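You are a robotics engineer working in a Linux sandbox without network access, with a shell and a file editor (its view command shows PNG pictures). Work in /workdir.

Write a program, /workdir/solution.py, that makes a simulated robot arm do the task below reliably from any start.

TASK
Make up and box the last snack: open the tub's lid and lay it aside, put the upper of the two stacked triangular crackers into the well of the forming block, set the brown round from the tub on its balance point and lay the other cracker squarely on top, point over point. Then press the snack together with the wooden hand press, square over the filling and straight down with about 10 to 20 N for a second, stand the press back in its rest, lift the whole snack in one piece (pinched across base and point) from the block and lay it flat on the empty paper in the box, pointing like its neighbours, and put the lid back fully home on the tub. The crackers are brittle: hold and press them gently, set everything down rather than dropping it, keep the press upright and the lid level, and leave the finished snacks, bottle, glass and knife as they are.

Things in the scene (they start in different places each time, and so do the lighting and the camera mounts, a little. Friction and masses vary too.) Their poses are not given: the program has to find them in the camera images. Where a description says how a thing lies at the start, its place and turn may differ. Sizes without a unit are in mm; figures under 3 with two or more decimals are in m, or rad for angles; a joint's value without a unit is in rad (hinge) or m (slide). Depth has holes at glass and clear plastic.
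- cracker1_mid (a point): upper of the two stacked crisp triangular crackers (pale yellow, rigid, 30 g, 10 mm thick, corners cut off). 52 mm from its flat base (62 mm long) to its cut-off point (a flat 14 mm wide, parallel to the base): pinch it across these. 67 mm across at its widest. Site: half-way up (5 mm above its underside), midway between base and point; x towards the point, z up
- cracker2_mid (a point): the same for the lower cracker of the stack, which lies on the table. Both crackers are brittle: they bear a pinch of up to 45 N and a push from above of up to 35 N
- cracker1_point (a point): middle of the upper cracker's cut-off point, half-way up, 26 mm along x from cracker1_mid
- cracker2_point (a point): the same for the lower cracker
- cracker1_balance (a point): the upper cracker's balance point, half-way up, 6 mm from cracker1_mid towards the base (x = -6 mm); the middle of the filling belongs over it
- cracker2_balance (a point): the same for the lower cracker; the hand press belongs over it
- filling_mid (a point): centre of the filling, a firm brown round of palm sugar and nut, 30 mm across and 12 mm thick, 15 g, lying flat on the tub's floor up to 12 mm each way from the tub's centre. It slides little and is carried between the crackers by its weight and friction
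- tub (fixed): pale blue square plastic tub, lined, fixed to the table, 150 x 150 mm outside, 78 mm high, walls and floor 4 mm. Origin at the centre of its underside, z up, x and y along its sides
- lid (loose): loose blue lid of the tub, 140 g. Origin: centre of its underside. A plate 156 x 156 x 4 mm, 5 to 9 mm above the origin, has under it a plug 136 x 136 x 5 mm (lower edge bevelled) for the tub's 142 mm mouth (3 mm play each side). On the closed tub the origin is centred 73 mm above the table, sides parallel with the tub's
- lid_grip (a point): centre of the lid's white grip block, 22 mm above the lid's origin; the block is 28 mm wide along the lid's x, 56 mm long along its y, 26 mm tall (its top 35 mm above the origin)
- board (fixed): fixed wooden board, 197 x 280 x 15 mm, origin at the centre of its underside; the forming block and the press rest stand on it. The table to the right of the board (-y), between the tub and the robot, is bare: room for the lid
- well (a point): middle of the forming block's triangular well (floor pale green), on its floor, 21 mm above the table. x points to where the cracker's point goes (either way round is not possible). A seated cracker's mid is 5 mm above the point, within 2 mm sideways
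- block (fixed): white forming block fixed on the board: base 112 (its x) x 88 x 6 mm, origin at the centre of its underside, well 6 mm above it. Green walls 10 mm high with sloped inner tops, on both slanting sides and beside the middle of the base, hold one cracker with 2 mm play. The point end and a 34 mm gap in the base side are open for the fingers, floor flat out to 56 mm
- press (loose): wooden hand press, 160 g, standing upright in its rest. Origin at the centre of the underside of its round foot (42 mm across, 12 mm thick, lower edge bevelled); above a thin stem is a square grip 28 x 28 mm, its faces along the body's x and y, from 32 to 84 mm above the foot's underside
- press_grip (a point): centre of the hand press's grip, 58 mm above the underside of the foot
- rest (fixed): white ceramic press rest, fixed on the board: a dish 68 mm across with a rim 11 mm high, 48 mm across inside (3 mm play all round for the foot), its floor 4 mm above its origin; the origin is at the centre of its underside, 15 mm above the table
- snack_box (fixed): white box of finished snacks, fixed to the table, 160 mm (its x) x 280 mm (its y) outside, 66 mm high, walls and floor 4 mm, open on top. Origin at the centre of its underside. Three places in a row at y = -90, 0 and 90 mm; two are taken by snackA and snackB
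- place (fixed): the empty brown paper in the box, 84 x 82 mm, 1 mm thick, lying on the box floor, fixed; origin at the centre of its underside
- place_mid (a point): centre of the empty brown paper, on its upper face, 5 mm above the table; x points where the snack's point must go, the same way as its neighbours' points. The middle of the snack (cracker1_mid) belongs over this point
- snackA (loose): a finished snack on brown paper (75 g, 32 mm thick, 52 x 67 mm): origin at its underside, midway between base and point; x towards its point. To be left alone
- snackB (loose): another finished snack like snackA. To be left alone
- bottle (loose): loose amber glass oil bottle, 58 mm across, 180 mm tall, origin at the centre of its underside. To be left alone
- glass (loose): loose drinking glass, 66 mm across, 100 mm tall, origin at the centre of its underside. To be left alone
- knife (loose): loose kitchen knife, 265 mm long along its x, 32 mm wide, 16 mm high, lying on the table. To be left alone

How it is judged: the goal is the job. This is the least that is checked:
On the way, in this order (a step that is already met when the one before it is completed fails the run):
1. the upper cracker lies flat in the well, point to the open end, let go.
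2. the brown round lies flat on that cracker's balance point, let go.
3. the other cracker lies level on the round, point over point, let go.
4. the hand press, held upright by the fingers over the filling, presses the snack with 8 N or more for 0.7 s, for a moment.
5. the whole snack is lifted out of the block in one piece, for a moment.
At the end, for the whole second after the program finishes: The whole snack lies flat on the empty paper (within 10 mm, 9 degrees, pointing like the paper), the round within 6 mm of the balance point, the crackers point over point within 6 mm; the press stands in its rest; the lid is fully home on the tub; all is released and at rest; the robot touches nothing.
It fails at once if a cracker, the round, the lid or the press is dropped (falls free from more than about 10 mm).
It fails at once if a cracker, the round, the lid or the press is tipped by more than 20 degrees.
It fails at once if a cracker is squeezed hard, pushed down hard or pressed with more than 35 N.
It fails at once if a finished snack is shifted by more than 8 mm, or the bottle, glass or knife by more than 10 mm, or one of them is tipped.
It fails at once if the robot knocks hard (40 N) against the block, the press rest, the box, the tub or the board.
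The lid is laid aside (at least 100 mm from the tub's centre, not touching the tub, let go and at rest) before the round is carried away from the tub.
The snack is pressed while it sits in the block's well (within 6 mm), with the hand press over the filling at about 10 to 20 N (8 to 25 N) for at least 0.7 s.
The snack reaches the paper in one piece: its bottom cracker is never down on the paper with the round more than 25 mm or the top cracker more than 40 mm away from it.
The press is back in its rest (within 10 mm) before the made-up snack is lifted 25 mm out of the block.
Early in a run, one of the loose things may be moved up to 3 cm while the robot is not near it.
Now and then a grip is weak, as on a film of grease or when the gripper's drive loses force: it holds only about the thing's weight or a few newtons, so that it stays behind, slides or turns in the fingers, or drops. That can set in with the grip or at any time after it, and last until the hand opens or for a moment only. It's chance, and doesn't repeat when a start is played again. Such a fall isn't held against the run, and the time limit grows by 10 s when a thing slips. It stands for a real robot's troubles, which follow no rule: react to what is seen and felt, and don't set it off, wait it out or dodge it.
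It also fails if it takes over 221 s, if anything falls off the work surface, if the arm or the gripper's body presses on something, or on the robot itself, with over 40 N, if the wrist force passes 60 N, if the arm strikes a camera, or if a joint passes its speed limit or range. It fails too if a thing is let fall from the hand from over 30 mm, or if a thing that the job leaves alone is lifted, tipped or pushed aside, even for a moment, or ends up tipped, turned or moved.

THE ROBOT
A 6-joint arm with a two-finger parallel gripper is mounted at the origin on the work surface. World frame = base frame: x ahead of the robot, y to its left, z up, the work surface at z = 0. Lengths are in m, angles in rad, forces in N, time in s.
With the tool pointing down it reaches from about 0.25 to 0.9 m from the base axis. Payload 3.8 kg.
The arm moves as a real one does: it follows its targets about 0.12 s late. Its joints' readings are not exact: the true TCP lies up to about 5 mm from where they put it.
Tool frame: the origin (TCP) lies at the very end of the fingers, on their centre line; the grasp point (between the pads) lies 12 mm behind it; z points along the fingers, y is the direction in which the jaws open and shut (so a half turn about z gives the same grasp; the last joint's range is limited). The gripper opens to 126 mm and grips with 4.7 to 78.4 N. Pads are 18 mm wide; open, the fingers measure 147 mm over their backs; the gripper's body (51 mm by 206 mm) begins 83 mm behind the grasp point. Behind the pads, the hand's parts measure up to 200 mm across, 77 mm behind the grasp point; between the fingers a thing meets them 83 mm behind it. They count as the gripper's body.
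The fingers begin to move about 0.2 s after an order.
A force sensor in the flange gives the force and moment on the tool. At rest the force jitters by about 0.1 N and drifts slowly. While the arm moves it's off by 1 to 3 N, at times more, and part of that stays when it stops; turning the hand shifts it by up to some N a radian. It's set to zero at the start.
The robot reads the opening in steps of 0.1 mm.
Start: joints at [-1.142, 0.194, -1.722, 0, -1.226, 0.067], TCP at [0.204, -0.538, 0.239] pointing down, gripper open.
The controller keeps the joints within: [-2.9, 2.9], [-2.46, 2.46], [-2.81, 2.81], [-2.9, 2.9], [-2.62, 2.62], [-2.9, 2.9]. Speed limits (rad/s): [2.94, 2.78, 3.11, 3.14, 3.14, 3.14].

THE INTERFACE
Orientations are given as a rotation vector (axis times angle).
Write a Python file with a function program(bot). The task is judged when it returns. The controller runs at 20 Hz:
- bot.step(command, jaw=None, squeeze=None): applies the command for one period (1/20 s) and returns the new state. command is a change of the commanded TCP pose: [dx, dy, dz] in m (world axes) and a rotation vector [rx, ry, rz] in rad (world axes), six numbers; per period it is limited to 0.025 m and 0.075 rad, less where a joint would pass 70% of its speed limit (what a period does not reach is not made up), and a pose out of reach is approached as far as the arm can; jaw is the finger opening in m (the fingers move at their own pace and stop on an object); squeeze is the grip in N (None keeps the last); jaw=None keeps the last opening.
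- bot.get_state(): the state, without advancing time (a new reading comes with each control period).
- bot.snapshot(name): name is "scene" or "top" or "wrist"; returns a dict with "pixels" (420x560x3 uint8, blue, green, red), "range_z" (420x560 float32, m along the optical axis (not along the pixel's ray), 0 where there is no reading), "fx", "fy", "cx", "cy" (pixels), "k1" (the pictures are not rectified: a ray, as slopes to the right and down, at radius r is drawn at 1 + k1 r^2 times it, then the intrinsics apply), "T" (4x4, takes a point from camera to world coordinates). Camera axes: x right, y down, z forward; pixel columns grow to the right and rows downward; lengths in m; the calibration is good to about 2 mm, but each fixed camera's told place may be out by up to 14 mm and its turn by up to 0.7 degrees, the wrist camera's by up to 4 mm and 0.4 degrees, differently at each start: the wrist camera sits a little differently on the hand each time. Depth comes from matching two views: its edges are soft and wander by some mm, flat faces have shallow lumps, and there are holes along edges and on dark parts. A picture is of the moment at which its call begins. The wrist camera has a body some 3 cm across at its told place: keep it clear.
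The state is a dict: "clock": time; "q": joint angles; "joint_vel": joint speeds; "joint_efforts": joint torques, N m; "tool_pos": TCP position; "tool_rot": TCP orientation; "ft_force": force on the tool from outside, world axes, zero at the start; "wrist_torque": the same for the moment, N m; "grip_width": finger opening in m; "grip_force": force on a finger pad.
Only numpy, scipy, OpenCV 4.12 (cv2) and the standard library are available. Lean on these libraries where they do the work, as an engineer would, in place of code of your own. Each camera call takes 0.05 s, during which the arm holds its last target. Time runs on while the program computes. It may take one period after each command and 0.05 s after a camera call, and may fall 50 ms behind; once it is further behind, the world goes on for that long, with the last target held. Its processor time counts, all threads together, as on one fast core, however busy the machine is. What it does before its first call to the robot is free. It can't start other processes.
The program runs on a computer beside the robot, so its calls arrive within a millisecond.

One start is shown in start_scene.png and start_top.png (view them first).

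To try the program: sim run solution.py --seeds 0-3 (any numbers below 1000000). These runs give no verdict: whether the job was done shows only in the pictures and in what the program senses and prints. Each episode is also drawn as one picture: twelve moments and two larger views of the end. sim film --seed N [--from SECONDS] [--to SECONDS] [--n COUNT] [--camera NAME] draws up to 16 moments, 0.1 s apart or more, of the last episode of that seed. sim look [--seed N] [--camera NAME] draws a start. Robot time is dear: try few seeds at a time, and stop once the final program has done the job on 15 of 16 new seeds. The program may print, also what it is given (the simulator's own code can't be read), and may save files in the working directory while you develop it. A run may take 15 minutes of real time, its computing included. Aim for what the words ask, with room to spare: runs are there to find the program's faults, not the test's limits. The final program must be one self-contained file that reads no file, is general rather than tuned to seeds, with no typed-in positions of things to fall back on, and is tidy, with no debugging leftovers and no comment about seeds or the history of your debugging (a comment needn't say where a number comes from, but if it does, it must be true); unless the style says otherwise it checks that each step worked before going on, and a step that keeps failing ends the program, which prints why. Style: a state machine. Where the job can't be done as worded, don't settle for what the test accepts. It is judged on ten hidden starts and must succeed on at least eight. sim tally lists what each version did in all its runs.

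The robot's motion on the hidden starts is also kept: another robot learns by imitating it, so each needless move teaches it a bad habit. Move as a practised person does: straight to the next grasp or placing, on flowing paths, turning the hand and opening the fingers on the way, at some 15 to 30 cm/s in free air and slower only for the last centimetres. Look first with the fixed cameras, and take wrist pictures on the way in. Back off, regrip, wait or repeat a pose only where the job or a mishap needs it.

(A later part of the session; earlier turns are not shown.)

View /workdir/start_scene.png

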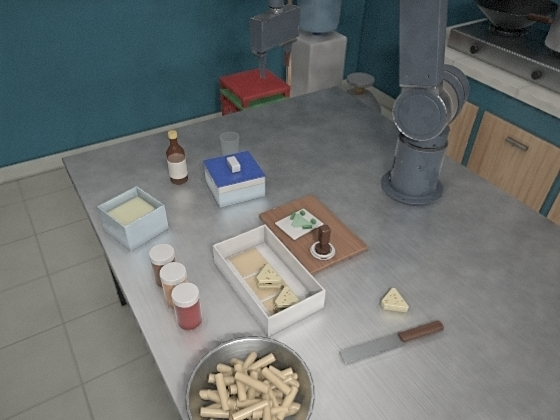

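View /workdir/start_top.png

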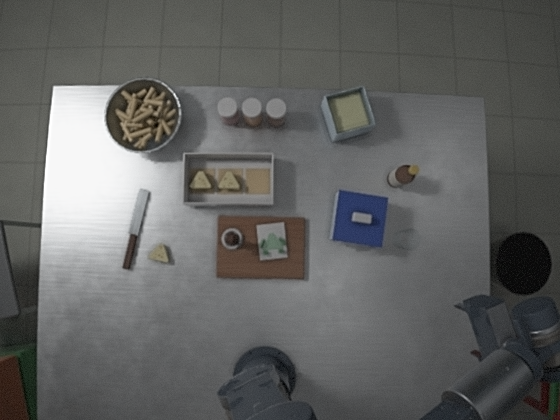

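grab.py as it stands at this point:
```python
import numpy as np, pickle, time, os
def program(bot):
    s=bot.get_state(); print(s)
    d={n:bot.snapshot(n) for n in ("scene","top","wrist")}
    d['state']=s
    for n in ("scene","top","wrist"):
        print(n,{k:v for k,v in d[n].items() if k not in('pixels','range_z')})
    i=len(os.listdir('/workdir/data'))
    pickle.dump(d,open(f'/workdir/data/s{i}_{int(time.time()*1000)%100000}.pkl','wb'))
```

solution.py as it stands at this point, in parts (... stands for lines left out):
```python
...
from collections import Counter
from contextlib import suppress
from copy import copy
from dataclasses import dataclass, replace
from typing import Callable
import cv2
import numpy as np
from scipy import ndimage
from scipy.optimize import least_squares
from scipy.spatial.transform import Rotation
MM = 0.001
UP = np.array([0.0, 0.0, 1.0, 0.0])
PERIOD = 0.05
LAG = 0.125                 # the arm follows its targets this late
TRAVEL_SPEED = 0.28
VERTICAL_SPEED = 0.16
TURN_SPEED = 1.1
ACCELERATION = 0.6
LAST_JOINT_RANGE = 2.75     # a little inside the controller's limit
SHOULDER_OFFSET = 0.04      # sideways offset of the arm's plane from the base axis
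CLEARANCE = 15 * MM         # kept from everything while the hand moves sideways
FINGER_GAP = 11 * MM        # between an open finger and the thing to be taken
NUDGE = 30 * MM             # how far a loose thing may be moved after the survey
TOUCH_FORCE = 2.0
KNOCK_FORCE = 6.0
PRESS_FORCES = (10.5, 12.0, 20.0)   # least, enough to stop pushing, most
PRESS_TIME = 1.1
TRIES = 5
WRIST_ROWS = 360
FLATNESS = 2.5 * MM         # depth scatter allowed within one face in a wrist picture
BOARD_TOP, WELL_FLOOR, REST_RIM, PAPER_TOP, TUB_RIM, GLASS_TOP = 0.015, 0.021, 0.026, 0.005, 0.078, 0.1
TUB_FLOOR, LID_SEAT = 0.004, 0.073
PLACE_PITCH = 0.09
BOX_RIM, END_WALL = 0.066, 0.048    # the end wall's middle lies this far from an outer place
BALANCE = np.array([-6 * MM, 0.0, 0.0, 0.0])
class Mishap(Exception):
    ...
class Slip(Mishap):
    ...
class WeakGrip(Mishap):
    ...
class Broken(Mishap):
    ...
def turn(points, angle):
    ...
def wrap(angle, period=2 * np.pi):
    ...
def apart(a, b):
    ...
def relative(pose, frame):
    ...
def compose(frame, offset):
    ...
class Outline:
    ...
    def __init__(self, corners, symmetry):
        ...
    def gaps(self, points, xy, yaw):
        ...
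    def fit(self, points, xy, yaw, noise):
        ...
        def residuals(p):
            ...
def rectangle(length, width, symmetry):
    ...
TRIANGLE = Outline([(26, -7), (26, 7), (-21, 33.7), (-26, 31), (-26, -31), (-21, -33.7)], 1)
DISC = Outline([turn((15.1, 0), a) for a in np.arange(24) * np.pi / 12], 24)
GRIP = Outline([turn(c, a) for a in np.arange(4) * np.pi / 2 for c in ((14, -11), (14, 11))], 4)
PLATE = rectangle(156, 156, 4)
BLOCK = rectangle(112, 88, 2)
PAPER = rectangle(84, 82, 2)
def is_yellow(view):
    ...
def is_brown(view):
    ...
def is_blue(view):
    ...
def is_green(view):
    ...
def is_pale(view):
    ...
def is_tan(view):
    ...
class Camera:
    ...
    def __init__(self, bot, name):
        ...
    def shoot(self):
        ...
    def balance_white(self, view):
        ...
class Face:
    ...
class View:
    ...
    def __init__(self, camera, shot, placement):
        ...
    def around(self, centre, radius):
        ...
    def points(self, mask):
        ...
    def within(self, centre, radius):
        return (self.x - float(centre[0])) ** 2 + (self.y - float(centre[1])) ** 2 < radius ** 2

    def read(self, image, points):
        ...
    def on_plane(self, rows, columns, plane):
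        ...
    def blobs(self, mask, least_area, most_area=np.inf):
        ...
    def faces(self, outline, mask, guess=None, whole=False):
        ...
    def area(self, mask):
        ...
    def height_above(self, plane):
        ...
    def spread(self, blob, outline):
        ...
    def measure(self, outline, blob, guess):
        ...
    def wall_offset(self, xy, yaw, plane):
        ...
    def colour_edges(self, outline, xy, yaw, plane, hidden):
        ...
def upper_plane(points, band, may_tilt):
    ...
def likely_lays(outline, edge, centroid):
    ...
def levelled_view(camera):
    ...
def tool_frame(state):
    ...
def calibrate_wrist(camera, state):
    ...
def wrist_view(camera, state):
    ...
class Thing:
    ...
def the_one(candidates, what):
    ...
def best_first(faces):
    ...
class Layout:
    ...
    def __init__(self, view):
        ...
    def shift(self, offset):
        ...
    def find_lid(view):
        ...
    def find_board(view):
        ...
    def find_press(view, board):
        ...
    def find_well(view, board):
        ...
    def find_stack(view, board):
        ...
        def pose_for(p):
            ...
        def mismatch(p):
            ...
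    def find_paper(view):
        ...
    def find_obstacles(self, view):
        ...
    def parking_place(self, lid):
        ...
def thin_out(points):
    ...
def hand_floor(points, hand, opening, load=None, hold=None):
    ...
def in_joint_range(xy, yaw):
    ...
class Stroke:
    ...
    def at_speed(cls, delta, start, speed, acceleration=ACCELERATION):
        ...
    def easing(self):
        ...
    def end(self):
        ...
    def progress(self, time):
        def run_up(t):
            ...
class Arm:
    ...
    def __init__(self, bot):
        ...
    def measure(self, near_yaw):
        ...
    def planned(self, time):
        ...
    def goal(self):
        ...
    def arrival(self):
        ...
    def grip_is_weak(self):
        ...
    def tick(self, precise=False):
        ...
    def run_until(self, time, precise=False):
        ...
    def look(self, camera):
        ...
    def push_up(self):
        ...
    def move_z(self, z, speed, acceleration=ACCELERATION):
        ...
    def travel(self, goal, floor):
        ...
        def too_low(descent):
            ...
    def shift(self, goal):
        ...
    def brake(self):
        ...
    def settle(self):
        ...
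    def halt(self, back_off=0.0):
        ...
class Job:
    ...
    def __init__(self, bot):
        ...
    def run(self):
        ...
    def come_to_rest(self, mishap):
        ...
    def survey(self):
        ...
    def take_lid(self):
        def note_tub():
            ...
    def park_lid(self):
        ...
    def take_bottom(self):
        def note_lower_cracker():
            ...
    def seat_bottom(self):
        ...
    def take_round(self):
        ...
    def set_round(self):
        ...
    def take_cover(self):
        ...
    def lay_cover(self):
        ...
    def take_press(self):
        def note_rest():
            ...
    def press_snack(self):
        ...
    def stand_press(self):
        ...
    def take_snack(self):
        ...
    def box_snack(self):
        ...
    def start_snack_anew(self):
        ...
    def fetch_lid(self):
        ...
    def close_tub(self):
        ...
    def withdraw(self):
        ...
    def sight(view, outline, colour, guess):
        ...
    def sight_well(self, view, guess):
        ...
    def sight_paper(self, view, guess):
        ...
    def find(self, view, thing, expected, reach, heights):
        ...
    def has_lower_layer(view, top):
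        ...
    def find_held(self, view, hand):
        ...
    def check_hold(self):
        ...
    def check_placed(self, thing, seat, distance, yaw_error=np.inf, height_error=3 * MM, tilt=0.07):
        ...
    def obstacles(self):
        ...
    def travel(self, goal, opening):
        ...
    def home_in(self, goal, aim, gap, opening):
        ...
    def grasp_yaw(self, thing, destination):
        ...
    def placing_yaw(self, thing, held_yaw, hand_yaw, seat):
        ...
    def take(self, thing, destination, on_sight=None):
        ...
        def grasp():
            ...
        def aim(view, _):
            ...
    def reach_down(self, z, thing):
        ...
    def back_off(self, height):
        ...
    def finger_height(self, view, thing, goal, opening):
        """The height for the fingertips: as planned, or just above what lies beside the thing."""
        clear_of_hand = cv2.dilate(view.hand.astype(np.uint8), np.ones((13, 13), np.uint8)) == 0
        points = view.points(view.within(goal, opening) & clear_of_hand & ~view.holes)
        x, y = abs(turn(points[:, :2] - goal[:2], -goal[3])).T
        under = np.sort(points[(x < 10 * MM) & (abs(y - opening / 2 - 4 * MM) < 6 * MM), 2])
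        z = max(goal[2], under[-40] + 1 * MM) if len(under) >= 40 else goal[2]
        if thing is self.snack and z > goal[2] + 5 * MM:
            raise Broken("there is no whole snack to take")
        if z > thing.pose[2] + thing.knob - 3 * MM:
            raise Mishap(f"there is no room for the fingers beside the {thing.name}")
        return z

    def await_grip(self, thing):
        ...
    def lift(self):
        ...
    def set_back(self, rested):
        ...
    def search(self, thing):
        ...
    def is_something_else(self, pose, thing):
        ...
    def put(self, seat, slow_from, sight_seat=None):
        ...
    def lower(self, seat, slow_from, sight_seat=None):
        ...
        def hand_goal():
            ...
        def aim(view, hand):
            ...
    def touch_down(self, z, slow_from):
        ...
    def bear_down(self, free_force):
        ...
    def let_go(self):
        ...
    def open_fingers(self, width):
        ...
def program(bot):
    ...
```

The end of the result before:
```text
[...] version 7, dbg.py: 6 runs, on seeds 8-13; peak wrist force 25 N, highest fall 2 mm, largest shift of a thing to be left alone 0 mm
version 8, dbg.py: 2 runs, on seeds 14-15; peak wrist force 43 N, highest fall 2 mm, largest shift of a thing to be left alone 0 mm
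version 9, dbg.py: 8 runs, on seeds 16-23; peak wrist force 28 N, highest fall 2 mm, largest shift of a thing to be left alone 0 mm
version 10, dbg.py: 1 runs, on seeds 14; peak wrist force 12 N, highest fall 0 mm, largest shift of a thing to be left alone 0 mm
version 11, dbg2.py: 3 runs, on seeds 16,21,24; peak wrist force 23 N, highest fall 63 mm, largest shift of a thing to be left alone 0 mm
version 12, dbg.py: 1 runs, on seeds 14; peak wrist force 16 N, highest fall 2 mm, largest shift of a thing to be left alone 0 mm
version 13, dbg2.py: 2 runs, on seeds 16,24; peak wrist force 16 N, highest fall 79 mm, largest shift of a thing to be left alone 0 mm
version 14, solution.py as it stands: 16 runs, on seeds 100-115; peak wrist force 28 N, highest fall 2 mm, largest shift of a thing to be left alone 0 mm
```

```bash
cd /workdir && ls; cat u.py; cat > grab.py <<'E'
import pickle,time
def program(bot):
    s={'top':bot.snapshot('top'),'wrist':bot.snapshot('wrist'),'state':bot.get_state()}
    name='/workdir/tops/t%d.pkl'%(time.time()*1e4%1e10); pickle.dump(s,open(name,'wb')); print(name)
E
mkdir -p tops; time sim run grab.py --seeds 100-127 | grep -E "^seed.*ran|tops" | paste - - | awk '{print $2,$NF}' > tops/index.txt; cat tops/index.txt | head -30
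```

```text
data
dbg.py
dbg2.py
dbg_tail.py
dump.py
e1.py
e10.py
e2.py
e3.py
e4.py
e5.py
e6.py
e7.py
e8.py
e9.py
ed.py
go.sh
grab.py
id.pkl
idn.py
idn2.py
inj.py
inj2.py
o.png
o0.png
o1.png
off.py
off2.py
old_solution.py
pics
plot.py
pr.py
replay.py
runs
sheet.py
solution.py
start_scene.png
start_top.png
summ.sh
survey.py
touch.py
u.py
v.py
v2.py
weak.py
import pickle,glob,cv2,numpy as np
def cloud(s):
    v,u=np.mgrid[:420,:560]
    xd=(u-s['cx'])/s['fx']; yd=(v-s['cy'])/s['fy']
    x,y=xd.copy(),yd.copy()
    for _ in range(8):
        f=1+s['k1']*(x*x+y*y); x=xd/f;y=yd/f
    z=s['range_z']
    P=np.dstack([x*z,y*z,z])@s['T'][:3,:3].T+s['T'][:3,3]
    P[z==0]=np.nan
    return P
def hcol(h,lo,hi):
    c=cv2.applyColorMap(np.clip(np.nan_to_num((h-lo)/(hi-lo))*255,0,255).astype('u1'),cv2.COLORMAP_TURBO); c[np.isnan(h)]=0
    return c
from scipy.spatial.transform import Rotation as Rot
np.set_printoptions(precision=4,suppress=True,linewidth=160)
def ortho(s,c,z,half,res):
    g=np.arange(-half,half,res)+res/2
    X,Y=np.meshgrid(c[0]+g,c[1]-g)
    p=(np.dstack([X,Y,np.full_like(X,z)])-s['T'][:3,3])@s['T'][:3,:3]
    x,y=p[...,0]/p[...,2],p[...,1]/p[...,2];f=1+s['k1']*(x*x+y*y)
    return cv2.remap(s['pixels'],(x*f*s['fx']+s['cx']).astype('f4'),(y*f*s['fy']+s['cy']).astype('f4'),cv2.INTER_CUBIC)

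def load(f):
    log,shots=pickle.load(open(f,'rb'))
    return log,[(a,b,dict(c,pixels=cv2.imdecode(c['pixels'],1),range_z=cv2.imdecode(c['range_z'],-1).astype('f4')/2e4),d) for a,b,c,d in shots]
100: /workdir/tops/t2269348079.pkl
101: /workdir/tops/t2269347785.pkl
102: /workdir/tops/t2269347230.pkl
103: /workdir/tops/t2269347127.pkl
104: /workdir/tops/t2269378679.pkl
105: /workdir/tops/t2269375705.pkl
106: /workdir/tops/t2269380264.pkl
107: /workdir/tops/t2269378079.pkl
108: /workdir/tops/t2269404639.pkl
109: /workdir/tops/t2269405160.pkl
110: /workdir/tops/t2269405260.pkl
111: /workdir/tops/t2269413464.pkl
112: /workdir/tops/t2269434647.pkl
113: /workdir/tops/t2269437731.pkl
114: /workdir/tops/t2269434639.pkl
115: /workdir/tops/t2269445692.pkl
116: /workdir/tops/t2269476103.pkl
117: /workdir/tops/t2269476685.pkl
118: /workdir/tops/t2269477151.pkl
119: /workdir/tops/t2269490210.pkl
120: /workdir/tops/t2269515062.pkl
121: /workdir/tops/t2269518556.pkl
122: /workdir/tops/t2269515674.pkl
123: /workdir/tops/t2269534303.pkl
124: /workdir/tops/t2269555000.pkl
125: /workdir/tops/t2269555467.pkl
126: /workdir/tops/t2269559998.pkl
127: /workdir/tops/t2269572668.pkl

real	0m25.933s
user	0m0.061s
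sys	0m0.015s
```

```bash
cd /workdir && sim run grab.py --seeds 128-171 | grep -E "^seed.*ran|tops" | paste - - | awk '{print $2,$NF}' >> tops/index.txt; cat > wl.py <<'E'
from u import *
import solution as S, traceback
class B:
    def __init__(s,d): s.d=d
    def snapshot(s,n): return s.d[n]
tiles=[]
for line in open('tops/index.txt'):
    seed,f=line.split(); d=pickle.load(open(f,'rb')); cam=S.Camera(B(d),'top'); v=S.levelled_view(cam)
    try:
        L=S.Layout(v); L.parking_place(L.lid); S.calibrate_wrist(S.Camera(B(d),'wrist'),d['state'])
    except Exception as e: print(seed,'ERR',repr(e)); continue
    pose=L.well; near=v.within(pose,.044); g=np.maximum(-v.redness[near]-.02,0)
    x=S.turn(v.points(near)[:,:2]-pose[:2],-pose[3])[:,0]
    print(seed,'well',pose[:2],round(np.degrees(S.wrap(pose[3]))),'green %.2f cen %.1f'%(g.sum(),1e3*g@x/g.sum()),'paper',round(np.degrees(S.wrap(L.paper[3]))),'stack',round(np.degrees(S.wrap(L.stack[3]))),cam.gains)
    st=np.arange(-64,64,1)*1e-3
    G=np.dstack(np.broadcast_arrays(st[None],st[:,None])); G=np.dstack([S.turn(G,pose[3])+pose[:2],np.full(G.shape[:2],.023)])
    t=v.read(v.pixels,G); cv2.putText(t,seed,(2,12),0,.45,(0,0,255)); tiles.append(t)
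while len(tiles)%12: tiles.append(tiles[0]*0)
cv2.imwrite('o.png',np.vstack([np.hstack(tiles[i:i+12]) for i in range(0,len(tiles),12)]))
E
python3 wl.py
```

View /workdir/o.png

```text
100: well [0.4296 0.0678] -11 green 14.69 cen -8.3 paper -2 stack 10 [0.9802 1.0102 1.0102]
101: well [ 0.4393 -0.0502] 2 green 20.45 cen -8.6 paper 1 stack 9 [1.0067 1.0067 0.9868]
102: well [ 0.4367 -0.0453] -4 green 17.38 cen -19.4 paper -3 stack 38 [0.9806 1.     1.0202]
103: well [ 0.4295 -0.0478] 8 green 26.30 cen -12.5 paper 1 stack -19 [0.9971 0.9971 1.0058]
104: well [0.4266 0.0593] -8 green 16.81 cen -7.6 paper 3 stack -3 [0.9863 1.0112 1.0028]
105: well [ 0.4357 -0.0481] 0 green 14.47 cen -8.3 paper 2 stack -5 [0.9969 0.9875 1.016 ]
106: well [ 0.4329 -0.0524] -2 green 24.43 cen -21.9 paper 4 stack -11 [0.9851 0.994  1.0216]
107: well [0.4171 0.0889] 5 green 19.45 cen -8.1 paper 2 stack 39 [1.0037 1.0037 0.9926]
108: well [ 0.4337 -0.0608] -4 green 19.93 cen -11.4 paper 0 stack -20 [0.9815 0.9907 1.0291]
109: well [0.4238 0.0437] -3 green 15.77 cen -8.3 paper -1 stack 10 [0.9871 1.0066 1.0066]
110: well [ 0.405  -0.0562] 0 green 14.42 cen -7.5 paper -3 stack 33 [1.     0.9903 1.0099]
111: well [ 0.4225 -0.0265] -177 green 42.06 cen -1.2 paper -5 stack 25 [0.9685 1.0165 1.0165]
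112: well [0.4162 0.067 ] -11 green 11.66 cen -8.2 paper 2 stack -12 [0.991  0.991  1.0185]
113: well [0.4341 0.0879] 1 green 14.71 cen -7.4 paper -1 stack 14 [0.9856 1.0029 1.0118]
114: well [ 0.4268 -0.036 ] 5 green 51.74 cen -7.7 paper -2 stack 49 [0.9835 0.9933 1.0241]
115: well [0.3976 0.1081] 8 green 11.33 cen -7.4 paper -1 stack 15 [0.9879 1.0062 1.0062]
116: well [ 0.434  -0.0385] 10 green 18.28 cen -5.5 paper 3 stack 3 [0.9856 1.0029 1.0118]
117: well [ 0.4449 -0.0526] -4 green 17.58 cen -7.4 paper -4 stack 24 [0.9804 1.0057 1.0145]
118: well [0.4302 0.0548] -7 green 18.04 cen -8.5 paper 4 stack 3 [0.9967 0.9967 1.0066]
119: well [0.4253 0.0915] -8 green 18.04 cen -7.8 paper -3 stack -24 [0.9969 0.9969 1.0062]
120: well [0.4174 0.0374] 4 green 16.98 cen -7.8 paper -3 stack -27 [0.9807 1.0142 1.0056]
121: well [0.4205 0.0766] 2 green 16.58 cen -7.7 paper 3 stack -6 [0.9942 1.0029 1.0029]
122: well [0.4269 0.0673] -7 green 8.09 cen -7.7 paper -1 stack -18 [0.9969 0.9875 1.016 ]
123: well [ 0.4377 -0.0307] -7 green 21.11 cen -18.8 paper 1 stack -9 [0.9752 1.0085 1.0172]
124: well [ 0.4429 -0.0583] 5 green 35.62 cen -7.2 paper 2 stack 2 [0.9773 1.0168 1.0067]
125: well [ 0.4261 -0.0384] -7 green 35.58 cen -25.5 paper 5 stack -35 [0.9935 0.9838 1.0236]
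126: well [ 0.446  -0.0571] 11 green 12.80 cen -8.0 paper 6 stack 7 [0.997 0.997 1.006]
127: well [ 0.4299 -0.0475] 9 green 23.23 cen -14.8 paper 3 stack 3 [1.     0.9904 1.0098]
128: well [ 0.4395 -0.0481] -1 green 24.62 cen -9.9 paper 7 stack -8 [0.9938 0.9938 1.0127]
129: well [ 0.4345 -0.0276] 9 green 26.89 cen -8.1 paper -2 stack 33 [0.9801 1.0058 1.0147]
130: well [0.4472 0.0506] -3 green 11.09 cen -8.3 paper -1 stack -14 [0.994  0.9851 1.0216]
131: well [0.4309 0.0436] -8 green 18.36 cen -7.7 paper -4 stack -7 [0.9808 1.02   1.    ]
132: well [ 0.435  -0.0652] 9 green 20.50 cen -8.5 paper 1 stack -18 [1.     1.0092 0.991 ]
133: well [ 0.4296 -0.023 ] 1 green 23.45 cen -12.4 paper 1 stack -5 [0.9971 0.9971 1.0058]
134: well [0.4168 0.0761] 6 green 17.04 cen -8.2 paper 5 stack -13 [0.9913 1.     1.0088]
135: well [0.4183 0.0536] 11 green 10.57 cen -8.9 paper 1 stack -8 [0.9883 0.9971 1.015 ]
136: well [ 0.4241 -0.0328] -2 green 19.36 cen -0.4 paper 3 stack -2 [0.9879 0.9969 1.0156]
137: well [ 0.4239 -0.0592] 3 green 12.48 cen -8.5 paper 2 stack 9 [0.9971 0.9883 1.015 ]
138: well [0.4328 0.0812] 10 green 9.04 cen -8.2 paper -2 stack -20 [0.9938 0.9938 1.0127]
139: well [0.4455 0.0859] -10 green 21.16 cen -8.2 paper 4 stack -33 [1.0028 1.0115 0.986 ]
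140: well [ 0.4167 -0.0511] -5 green 12.27 cen -8.3 paper 2 stack -39 [0.9851 0.994  1.0216]
141: well [0.4229 0.0617] -8 green 18.84 cen -8.1 paper 3 stack -8 [0.9912 1.0089 1.    ]
142: well [0.4239 0.0567] 10 green 9.36 cen -9.2 paper 2 stack -7 [1.0031 0.985  1.0123]
143: well [ 0.4374 -0.0363] 3 green 26.08 cen -6.6 paper 3 stack 20 [1.0069 0.9966 0.9966]
144: well [0.4245 0.0779] -9 green 11.04 cen -8.8 paper 1 stack -25 [0.9969 0.9969 1.0062]
145: well [0.4256 0.0978] -7 green 12.27 cen -8.5 paper 2 stack -11 [1.     0.9804 1.0204]
146: well [0.4087 0.1099] -3 green 20.13 cen -7.3 paper 4 stack -2 [0.9828 1.0179 1.    ]
147: well [0.4282 0.0984] 1 green 12.83 cen -9.2 paper 6 stack 27 [0.9737 1.     1.0278]
148: well [ 0.4084 -0.0559] 4 green 30.75 cen -6.0 paper -1 stack 22 [0.9782 1.0064 1.0162]
149: well [0.4303 0.0762] 5 green 20.16 cen -8.0 paper -6 stack -22 [0.9715 1.024  1.0059]
150: well [0.4129 0.1009] -5 green 17.66 cen -8.5 paper 3 stack 14 [0.9914 1.     1.0088]
151: well [ 0.4272 -0.0365] 6 green 13.31 cen -4.6 paper -1 stack 31 [0.9864 0.9864 1.0284]
152: well [ 0.4349 -0.0036] 0 green 17.65 cen -18.7 paper -1 stack 6 [0.9804 0.9972 1.0234]
153: well [ 0.4275 -0.0095] 7 green 38.26 cen -12.6 paper 4 stack 42 [0.9939 1.0125 0.9939]
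154: well [ 0.4292 -0.0087] -7 green 18.79 cen -8.5 paper 0 stack 33 [0.985  1.0031 1.0123]
155: well [ 0.4179 -0.0339] 3 green 25.31 cen -5.8 paper 3 stack -22 [0.9846 1.0031 1.0127]
156: well [ 0.4344 -0.0518] -10 green 23.15 cen -17.5 paper -3 stack 35 [0.9782 1.0064 1.0162]
157: well [0.4314 0.0966] -8 green 13.57 cen -8.1 paper 1 stack 54 [0.9931 0.9931 1.0142]
158: well [ 0.4209 -0.0219] 3 green 22.04 cen -20.0 paper 1 stack -34 [1.0031 0.9847 1.0126]
159: well [ 0.428  -0.0311] -4 green 20.69 cen -13.1 paper 3 stack 12 [0.9815 1.     1.0192]
160: well [0.4097 0.0683] 3 green 12.54 cen -8.8 paper 0 stack -3 [0.9967 0.9967 1.0066]
161: well [ 0.4353 -0.0303] -6 green 16.79 cen -9.4 paper 0 stack 14 [0.9854 0.9941 1.0212]
162: well [0.4121 0.0657] 7 green 13.65 cen -8.7 paper -2 stack -3 [0.9678 1.0122 1.0216]
163: well [ 0.4461 -0.0121] 7 green 24.33 cen -13.6 paper -2 stack 36 [0.9914 0.9829 1.0268]
164: well [0.4165 0.0636] -8 green 13.83 cen -8.9 paper -1 stack 21 [0.997  0.988  1.0154]
165: well [0.4126 0.0405] 10 green 10.29 cen -7.9 paper 0 stack 26 [0.9937 0.9937 1.0129]
166: well [0.4406 0.0843] -6 green 19.20 cen -8.8 paper 3 stack -6 [0.982  1.0187 1.    ]
167: well [ 0.4332 -0.0427] -9 green 21.98 cen -8.4 paper 3 stack -10 [0.9828 1.0088 1.0088]
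168: well [ 0.4274 -0.0241] 8 green 21.77 cen -15.9 paper 6 stack -27 [0.985  0.9939 1.0218]
169: well [0.4302 0.0914] 5 green 9.10 cen -8.1 paper 7 stack -4 [0.9938 0.9938 1.0126]
170: well [0.4245 0.1086] 12 green 14.17 cen -8.6 paper 5 stack -18 [0.9744 1.0088 1.0179]
171: well [0.4331 0.0688] -5 green 13.36 cen -8.3 paper -1 stack 19 [1.0093 0.9908 1.    ]
```

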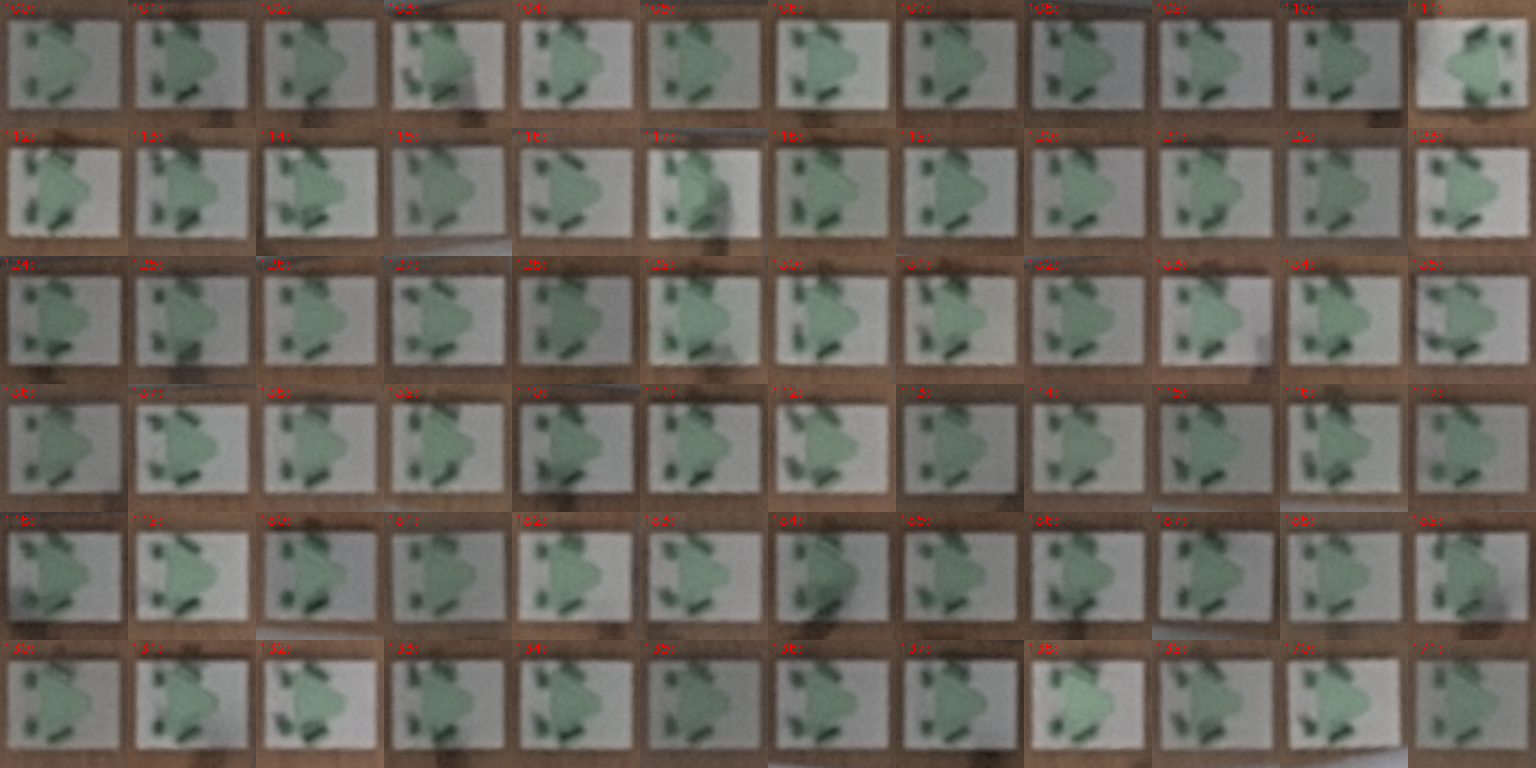

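```bash
cd /workdir && python3 - <<'E'
s=open('solution.py').read()
a="        return (self.x - float(centre[0])) ** 2 + (self.y - float(centre[1])) ** 2 < radius ** 2\n"
b="        return ~self.holes & ((self.x - float(centre[0])) ** 2 + (self.y - float(centre[1])) ** 2 < radius ** 2)\n"
assert a in s; s=s.replace(a,b)
a="view.within(goal, opening) & clear_of_hand & ~view.holes)"
assert a in s; s=s.replace(a,"view.within(goal, opening) & clear_of_hand)")
open('solution.py','w').write(s)
E
grep -n "within(" solution.py; python3 wl.py | awk '{print $1,$(NF>0?0:0)}' | sed 's/.*well//' | grep -oE "\] -?[0-9]+ green [0-9.]+ cen -?[0-9.]+|ERR.*" | awk '{print $2,$6}' | sort -k2 -n | sed -n '1,3p;68,80p'
```

```text
240:    def within(self, centre, radius):
292:                & self.within(points.mean(axis=0), 2 * outline.radius))
333:        points = self.points(self.within(xy, 0.022) & (depth > 0.008) & (depth < 0.042) & ~self.hand)
489:        grip = view.points(view.within(plate.pose, 0.05) & (view.height > plate.pose[2] + 0.015))
512:        near = view.within(pose, 0.044)
550:        place = max(places, key=lambda p: (tan & view.within(p, 0.035)).sum())
560:            cut = view.within(pose, radius) & (height < pose[2] + 0.035)
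562:        reach = view.within((0, 0), 1.0) & ~view.within((0, 0), 0.2)
966:        mask = colour(view) & (abs(view.height - guess[2]) < 7 * MM) & view.within(guess, outline.radius + 25 * MM)
990:        likely = thing.colour(view) & view.within(expected, thing.outline.radius + reach)
991:        mask = (likely | view.within(expected, 10 * MM)) & (view.height > heights[0]) & (view.height < heights[1])
1171:        points = view.points(view.within(goal, opening) & clear_of_hand)
1238:            near = thing.colour(view) & view.within(thing.pose, 0.35)
0 -9.6
5 -9.4
1 -9.2
-4 -7.4
1 -7.4
8 -7.4
-3 -7.3
-2 -6.8
```

```bash
cd /workdir && cat > ends.py <<'E'
import sys,glob,cv2,numpy as np
T=[]
for s in range(int(sys.argv[1]),int(sys.argv[2])+1):
    f=max(glob.glob(f'pics/film_*_{s}.png'),key=lambda f:int(f.split('_')[1])); im=cv2.imread(f)[675:,600:]
    t=cv2.resize(im[135:295,190:350],None,fx=2.4,fy=2.4,interpolation=cv2.INTER_CUBIC); cv2.putText(t,str(s),(2,18),0,.6,(0,0,255),2); T.append(t)
cv2.imwrite('o.png',np.vstack([np.hstack(T[i:i+4]) for i in range(0,len(T),4)]))
E
python3 ends.py 100 115; sim film --seed 114 --from 34 --to 41 --n 12 --camera wrist
```

View /workdir/o.png

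```text
picture: /workdir/pics/part_0_114.png
```

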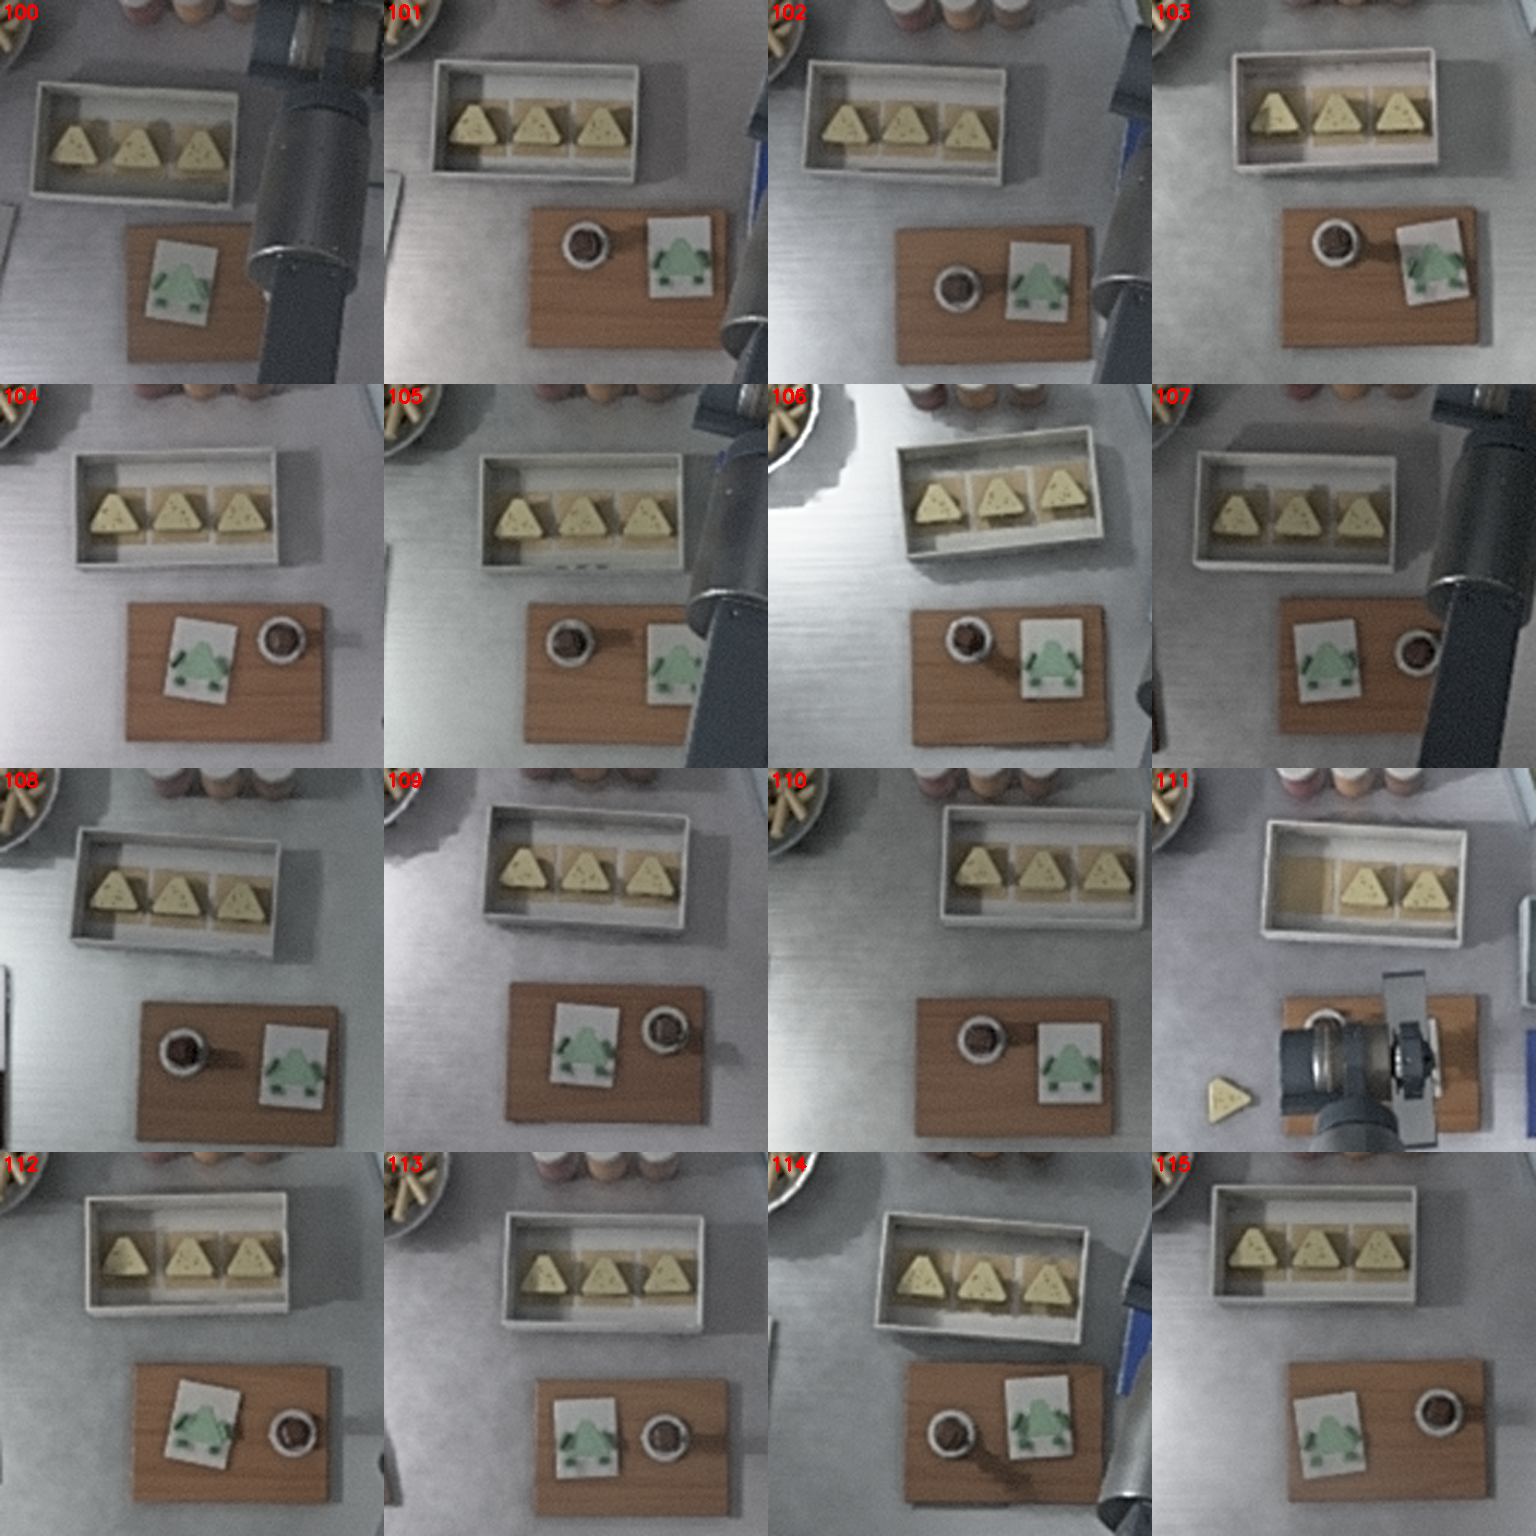

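```bash
cd /workdir && awk 'length>120' solution.py; sim run solution.py --seeds 111,200-206 | grep -v drawn
```

```text
seed 111: ran (61.62 s, 0.12 s of it while the program computed)
  peaks (forces smoothed over 0.04 s; joint_speed as a share of its limit): {'wrist_N': 26.99, 'joint_speed': 0.25}
  printed:
    4.7 s, take_lid: the grip on the lid is weak
    14.1 s, take_bottom: the grip on the upper cracker is weak
    Done after 60.3 s.
seed 200: ran (57.06 s, 0.06 s of it while the program computed)
  peaks (forces smoothed over 0.04 s; joint_speed as a share of its limit): {'wrist_N': 19.42, 'joint_speed': 0.31}
  printed:
    Done after 55.8 s.
seed 201: ran (57.72 s, 0.07 s of it while the program computed)
  peaks (forces smoothed over 0.04 s; joint_speed as a share of its limit): {'wrist_N': 17.39, 'joint_speed': 0.28}
  printed:
    Done after 56.4 s.
seed 202: ran (56.9 s, 0.05 s of it while the program computed)
  peaks (forces smoothed over 0.04 s; joint_speed as a share of its limit): {'wrist_N': 16.93, 'joint_speed': 0.46}
  printed:
    Done after 55.6 s.
seed 203: ran (65.38 s, 0.07 s of it while the program computed)
  peaks (forces smoothed over 0.04 s; joint_speed as a share of its limit): {'wrist_N': 21.48, 'joint_speed': 0.42}
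  printed:
    29.0 s, lay_cover: the other cracker has slid in the fingers
    39.3 s, press_snack: the press does not hold the force
    Done after 64.1 s.
seed 204: ran (56.85 s, 0.1 s of it while the program computed)
  peaks (forces smoothed over 0.04 s; joint_speed as a share of its limit): {'wrist_N': 20.84, 'joint_speed': 0.42}
  printed:
    Done after 55.5 s.
seed 205: ran (60.28 s, 0.07 s of it while the program computed)
  peaks (forces smoothed over 0.04 s; joint_speed as a share of its limit): {'wrist_N': 16.33, 'joint_speed': 0.34}
  printed:
    Done after 59.0 s.
seed 206: ran (57.8 s)
  peaks (forces smoothed over 0.04 s; joint_speed as a share of its limit): {'wrist_N': 13.92, 'joint_speed': 0.52}
  printed:
    Done after 56.5 s.
8 run
```

```bash
cd /workdir && sim run solution.py --seeds 207-215 | grep -v drawn; python3 ends.py 200 215; sim tally | tail -3
```

View /workdir/o.png

```text
seed 207: ran (59.63 s, 0.07 s of it while the program computed)
  peaks (forces smoothed over 0.04 s; joint_speed as a share of its limit): {'wrist_N': 15.33, 'joint_speed': 0.26}
  printed:
    Done after 58.3 s.
seed 208: ran (59.43 s, 0.12 s of it while the program computed)
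  peaks (forces smoothed over 0.04 s; joint_speed as a share of its limit): {'wrist_N': 15.58, 'joint_speed': 0.42}
  printed:
    Done after 58.1 s.
seed 209: ran (64.12 s, 0.07 s of it while the program computed)
  peaks (forces smoothed over 0.04 s; joint_speed as a share of its limit): {'wrist_N': 14.9, 'joint_speed': 0.28}
  printed:
    56.0 s, fetch_lid: the grip on the lid is weak
    Done after 62.8 s.
seed 210: ran (59.46 s, 0.06 s of it while the program computed)
  peaks (forces smoothed over 0.04 s; joint_speed as a share of its limit): {'wrist_N': 20.42, 'joint_speed': 0.29}
  printed:
    44.7 s, take_snack: the grip on the snack is weak
    Done after 58.2 s.
seed 211: ran (57.03 s, 0.07 s of it while the program computed)
  peaks (forces smoothed over 0.04 s; joint_speed as a share of its limit): {'wrist_N': 21.2, 'joint_speed': 0.34}
  printed:
    Done after 55.7 s.
seed 212: ran (60.73 s, 0.07 s of it while the program computed)
  peaks (forces smoothed over 0.04 s; joint_speed as a share of its limit): {'wrist_N': 15.75, 'joint_speed': 0.54}
  printed:
    Done after 59.4 s.
seed 213: ran (58.15 s)
  peaks (forces smoothed over 0.04 s; joint_speed as a share of its limit): {'wrist_N': 26.81, 'joint_speed': 0.28}
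  printed:
    53.0 s, close_tub: the lid has slid in the fingers
    Done after 56.9 s.
seed 214: ran (57.77 s, 0.07 s of it while the program computed)
  peaks (forces smoothed over 0.04 s; joint_speed as a share of its limit): {'wrist_N': 15.85, 'joint_speed': 0.25}
  printed:
    Done after 56.5 s.
seed 215: ran (60.9 s, 0.05 s of it while the program computed)
  peaks (forces smoothed over 0.04 s; joint_speed as a share of its limit): {'wrist_N': 15.6, 'joint_speed': 0.51}
  printed:
    0.0 s, survey: the forming block is not to be seen
    0.5 s, survey: the forming block is not to be seen
    0.9 s, survey: the forming block is not to be seen
    Done after 59.6 s.
9 run
version 14, solution.py: 16 runs, on seeds 100-115; peak wrist force 28 N, highest fall 2 mm, largest shift of a thing to be left alone 0 mm
version 15, grab.py: 72 runs, on seeds 100-171; peak wrist force 0 N, highest fall 0 mm, largest shift of a thing to be left alone 0 mm
version 16, solution.py as it stands: 17 runs, on seeds 111,200-215; peak wrist force 27 N, highest fall 2 mm, largest shift of a thing to be left alone 0 mm
```

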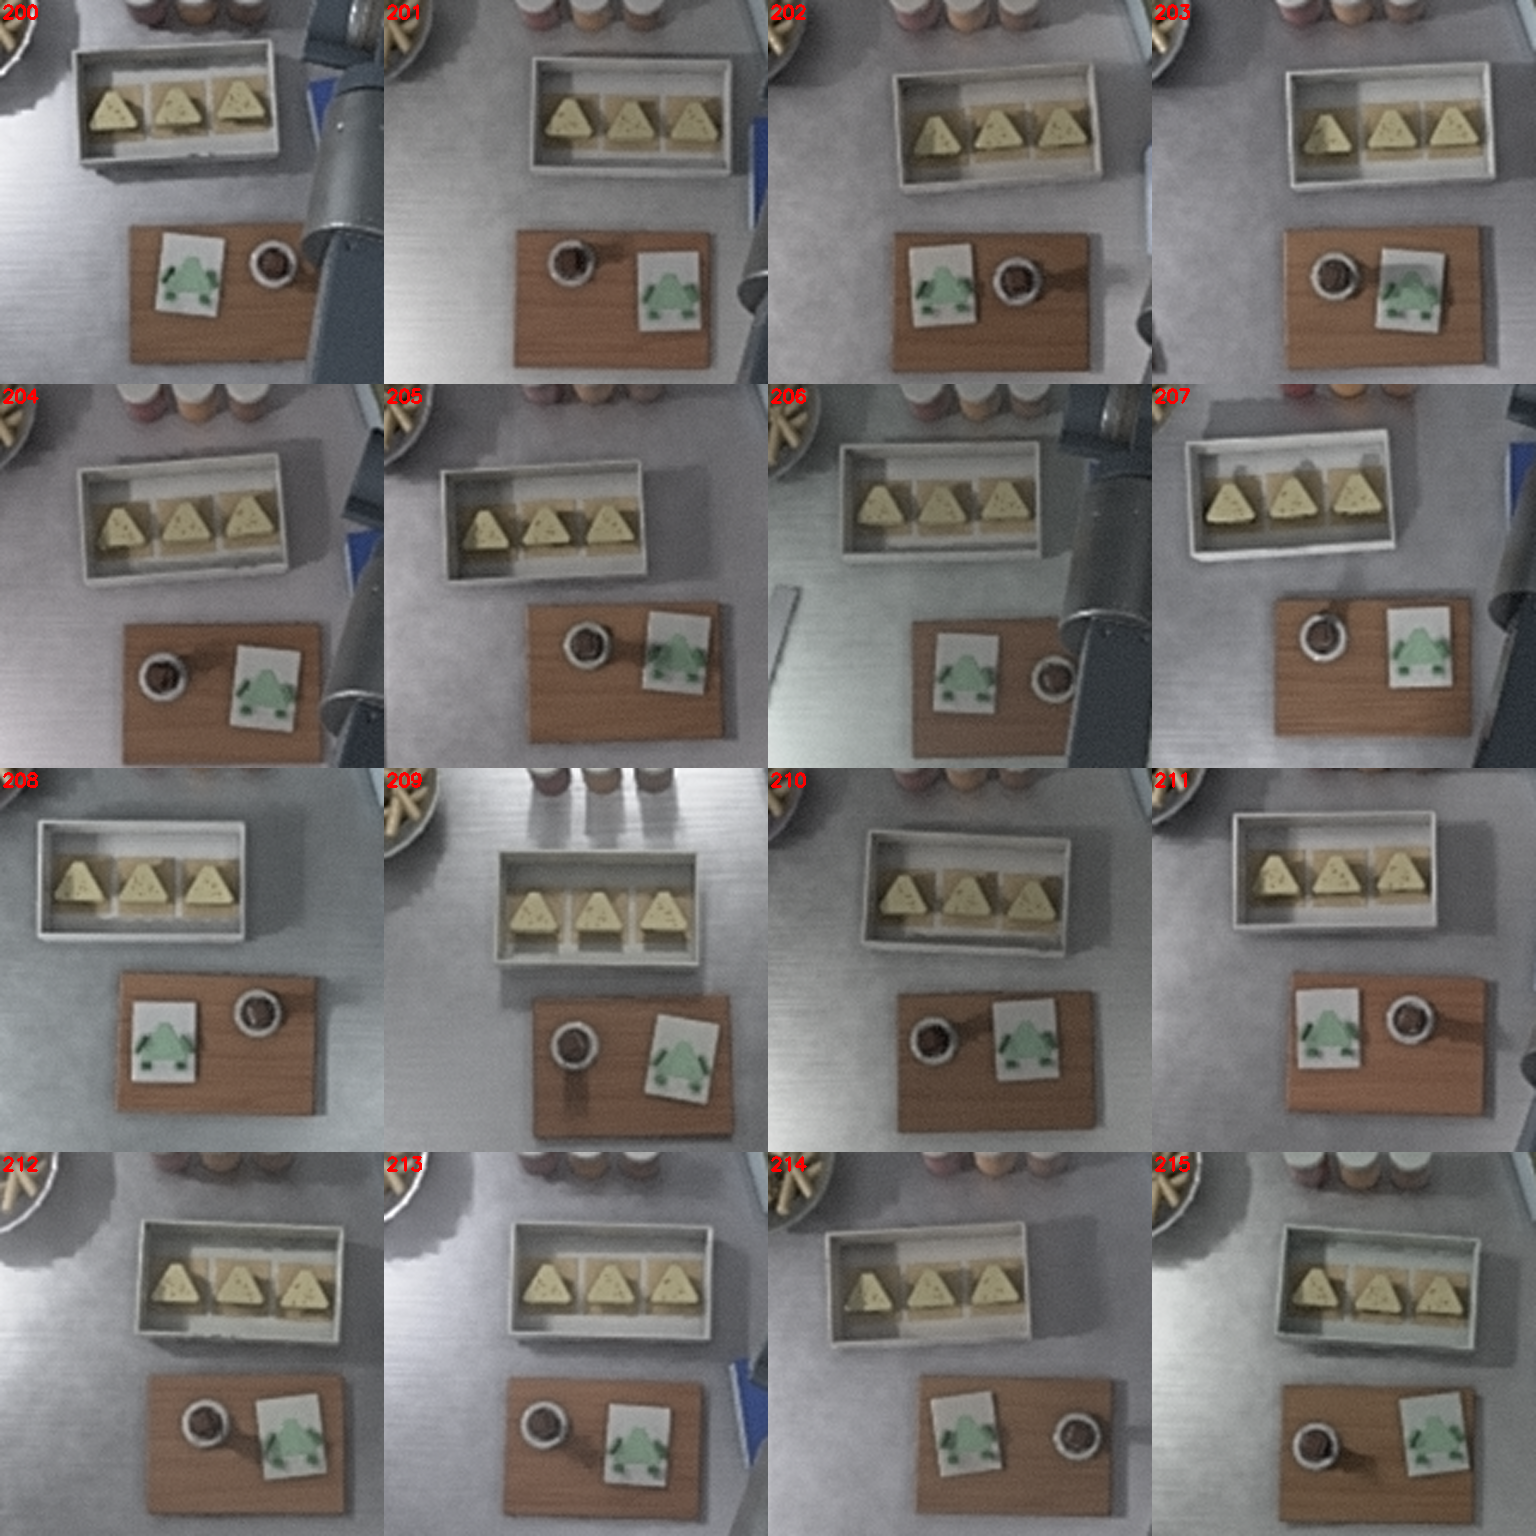

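```bash
cd /workdir && python3 - <<'E'
import glob,cv2,numpy as np
T=[]
for s in range(200,216):
    f=max(glob.glob(f'pics/film_*_{s}.png'),key=lambda f:int(f.split('_')[1])); im=cv2.imread(f)[450:675,900:]
    t=cv2.resize(im[45:145,70:190],None,fx=3,fy=3,interpolation=cv2.INTER_CUBIC); cv2.putText(t,str(s),(2,18),0,.6,(0,0,255),2); T.append(t)
cv2.imwrite('o.png',np.vstack([np.hstack(T[i:i+4]) for i in range(0,16,4)]))
E
grep -nE "open\(|pickle|seed " solution.py
```

View /workdir/o.png

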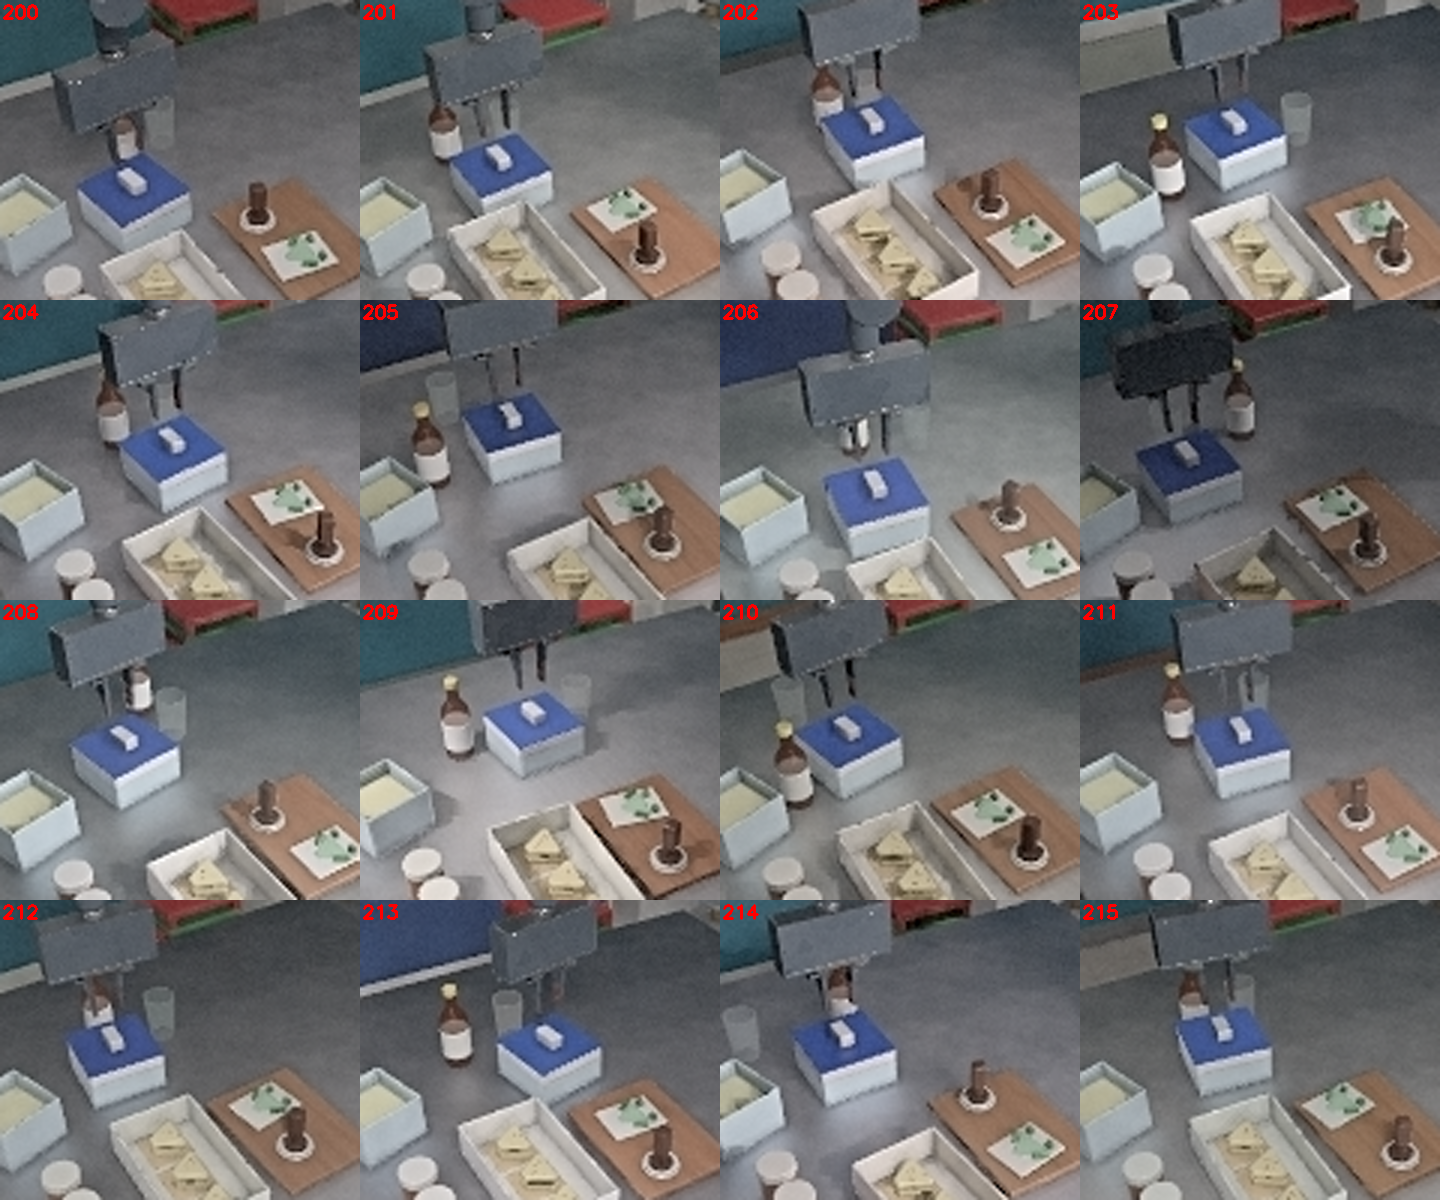

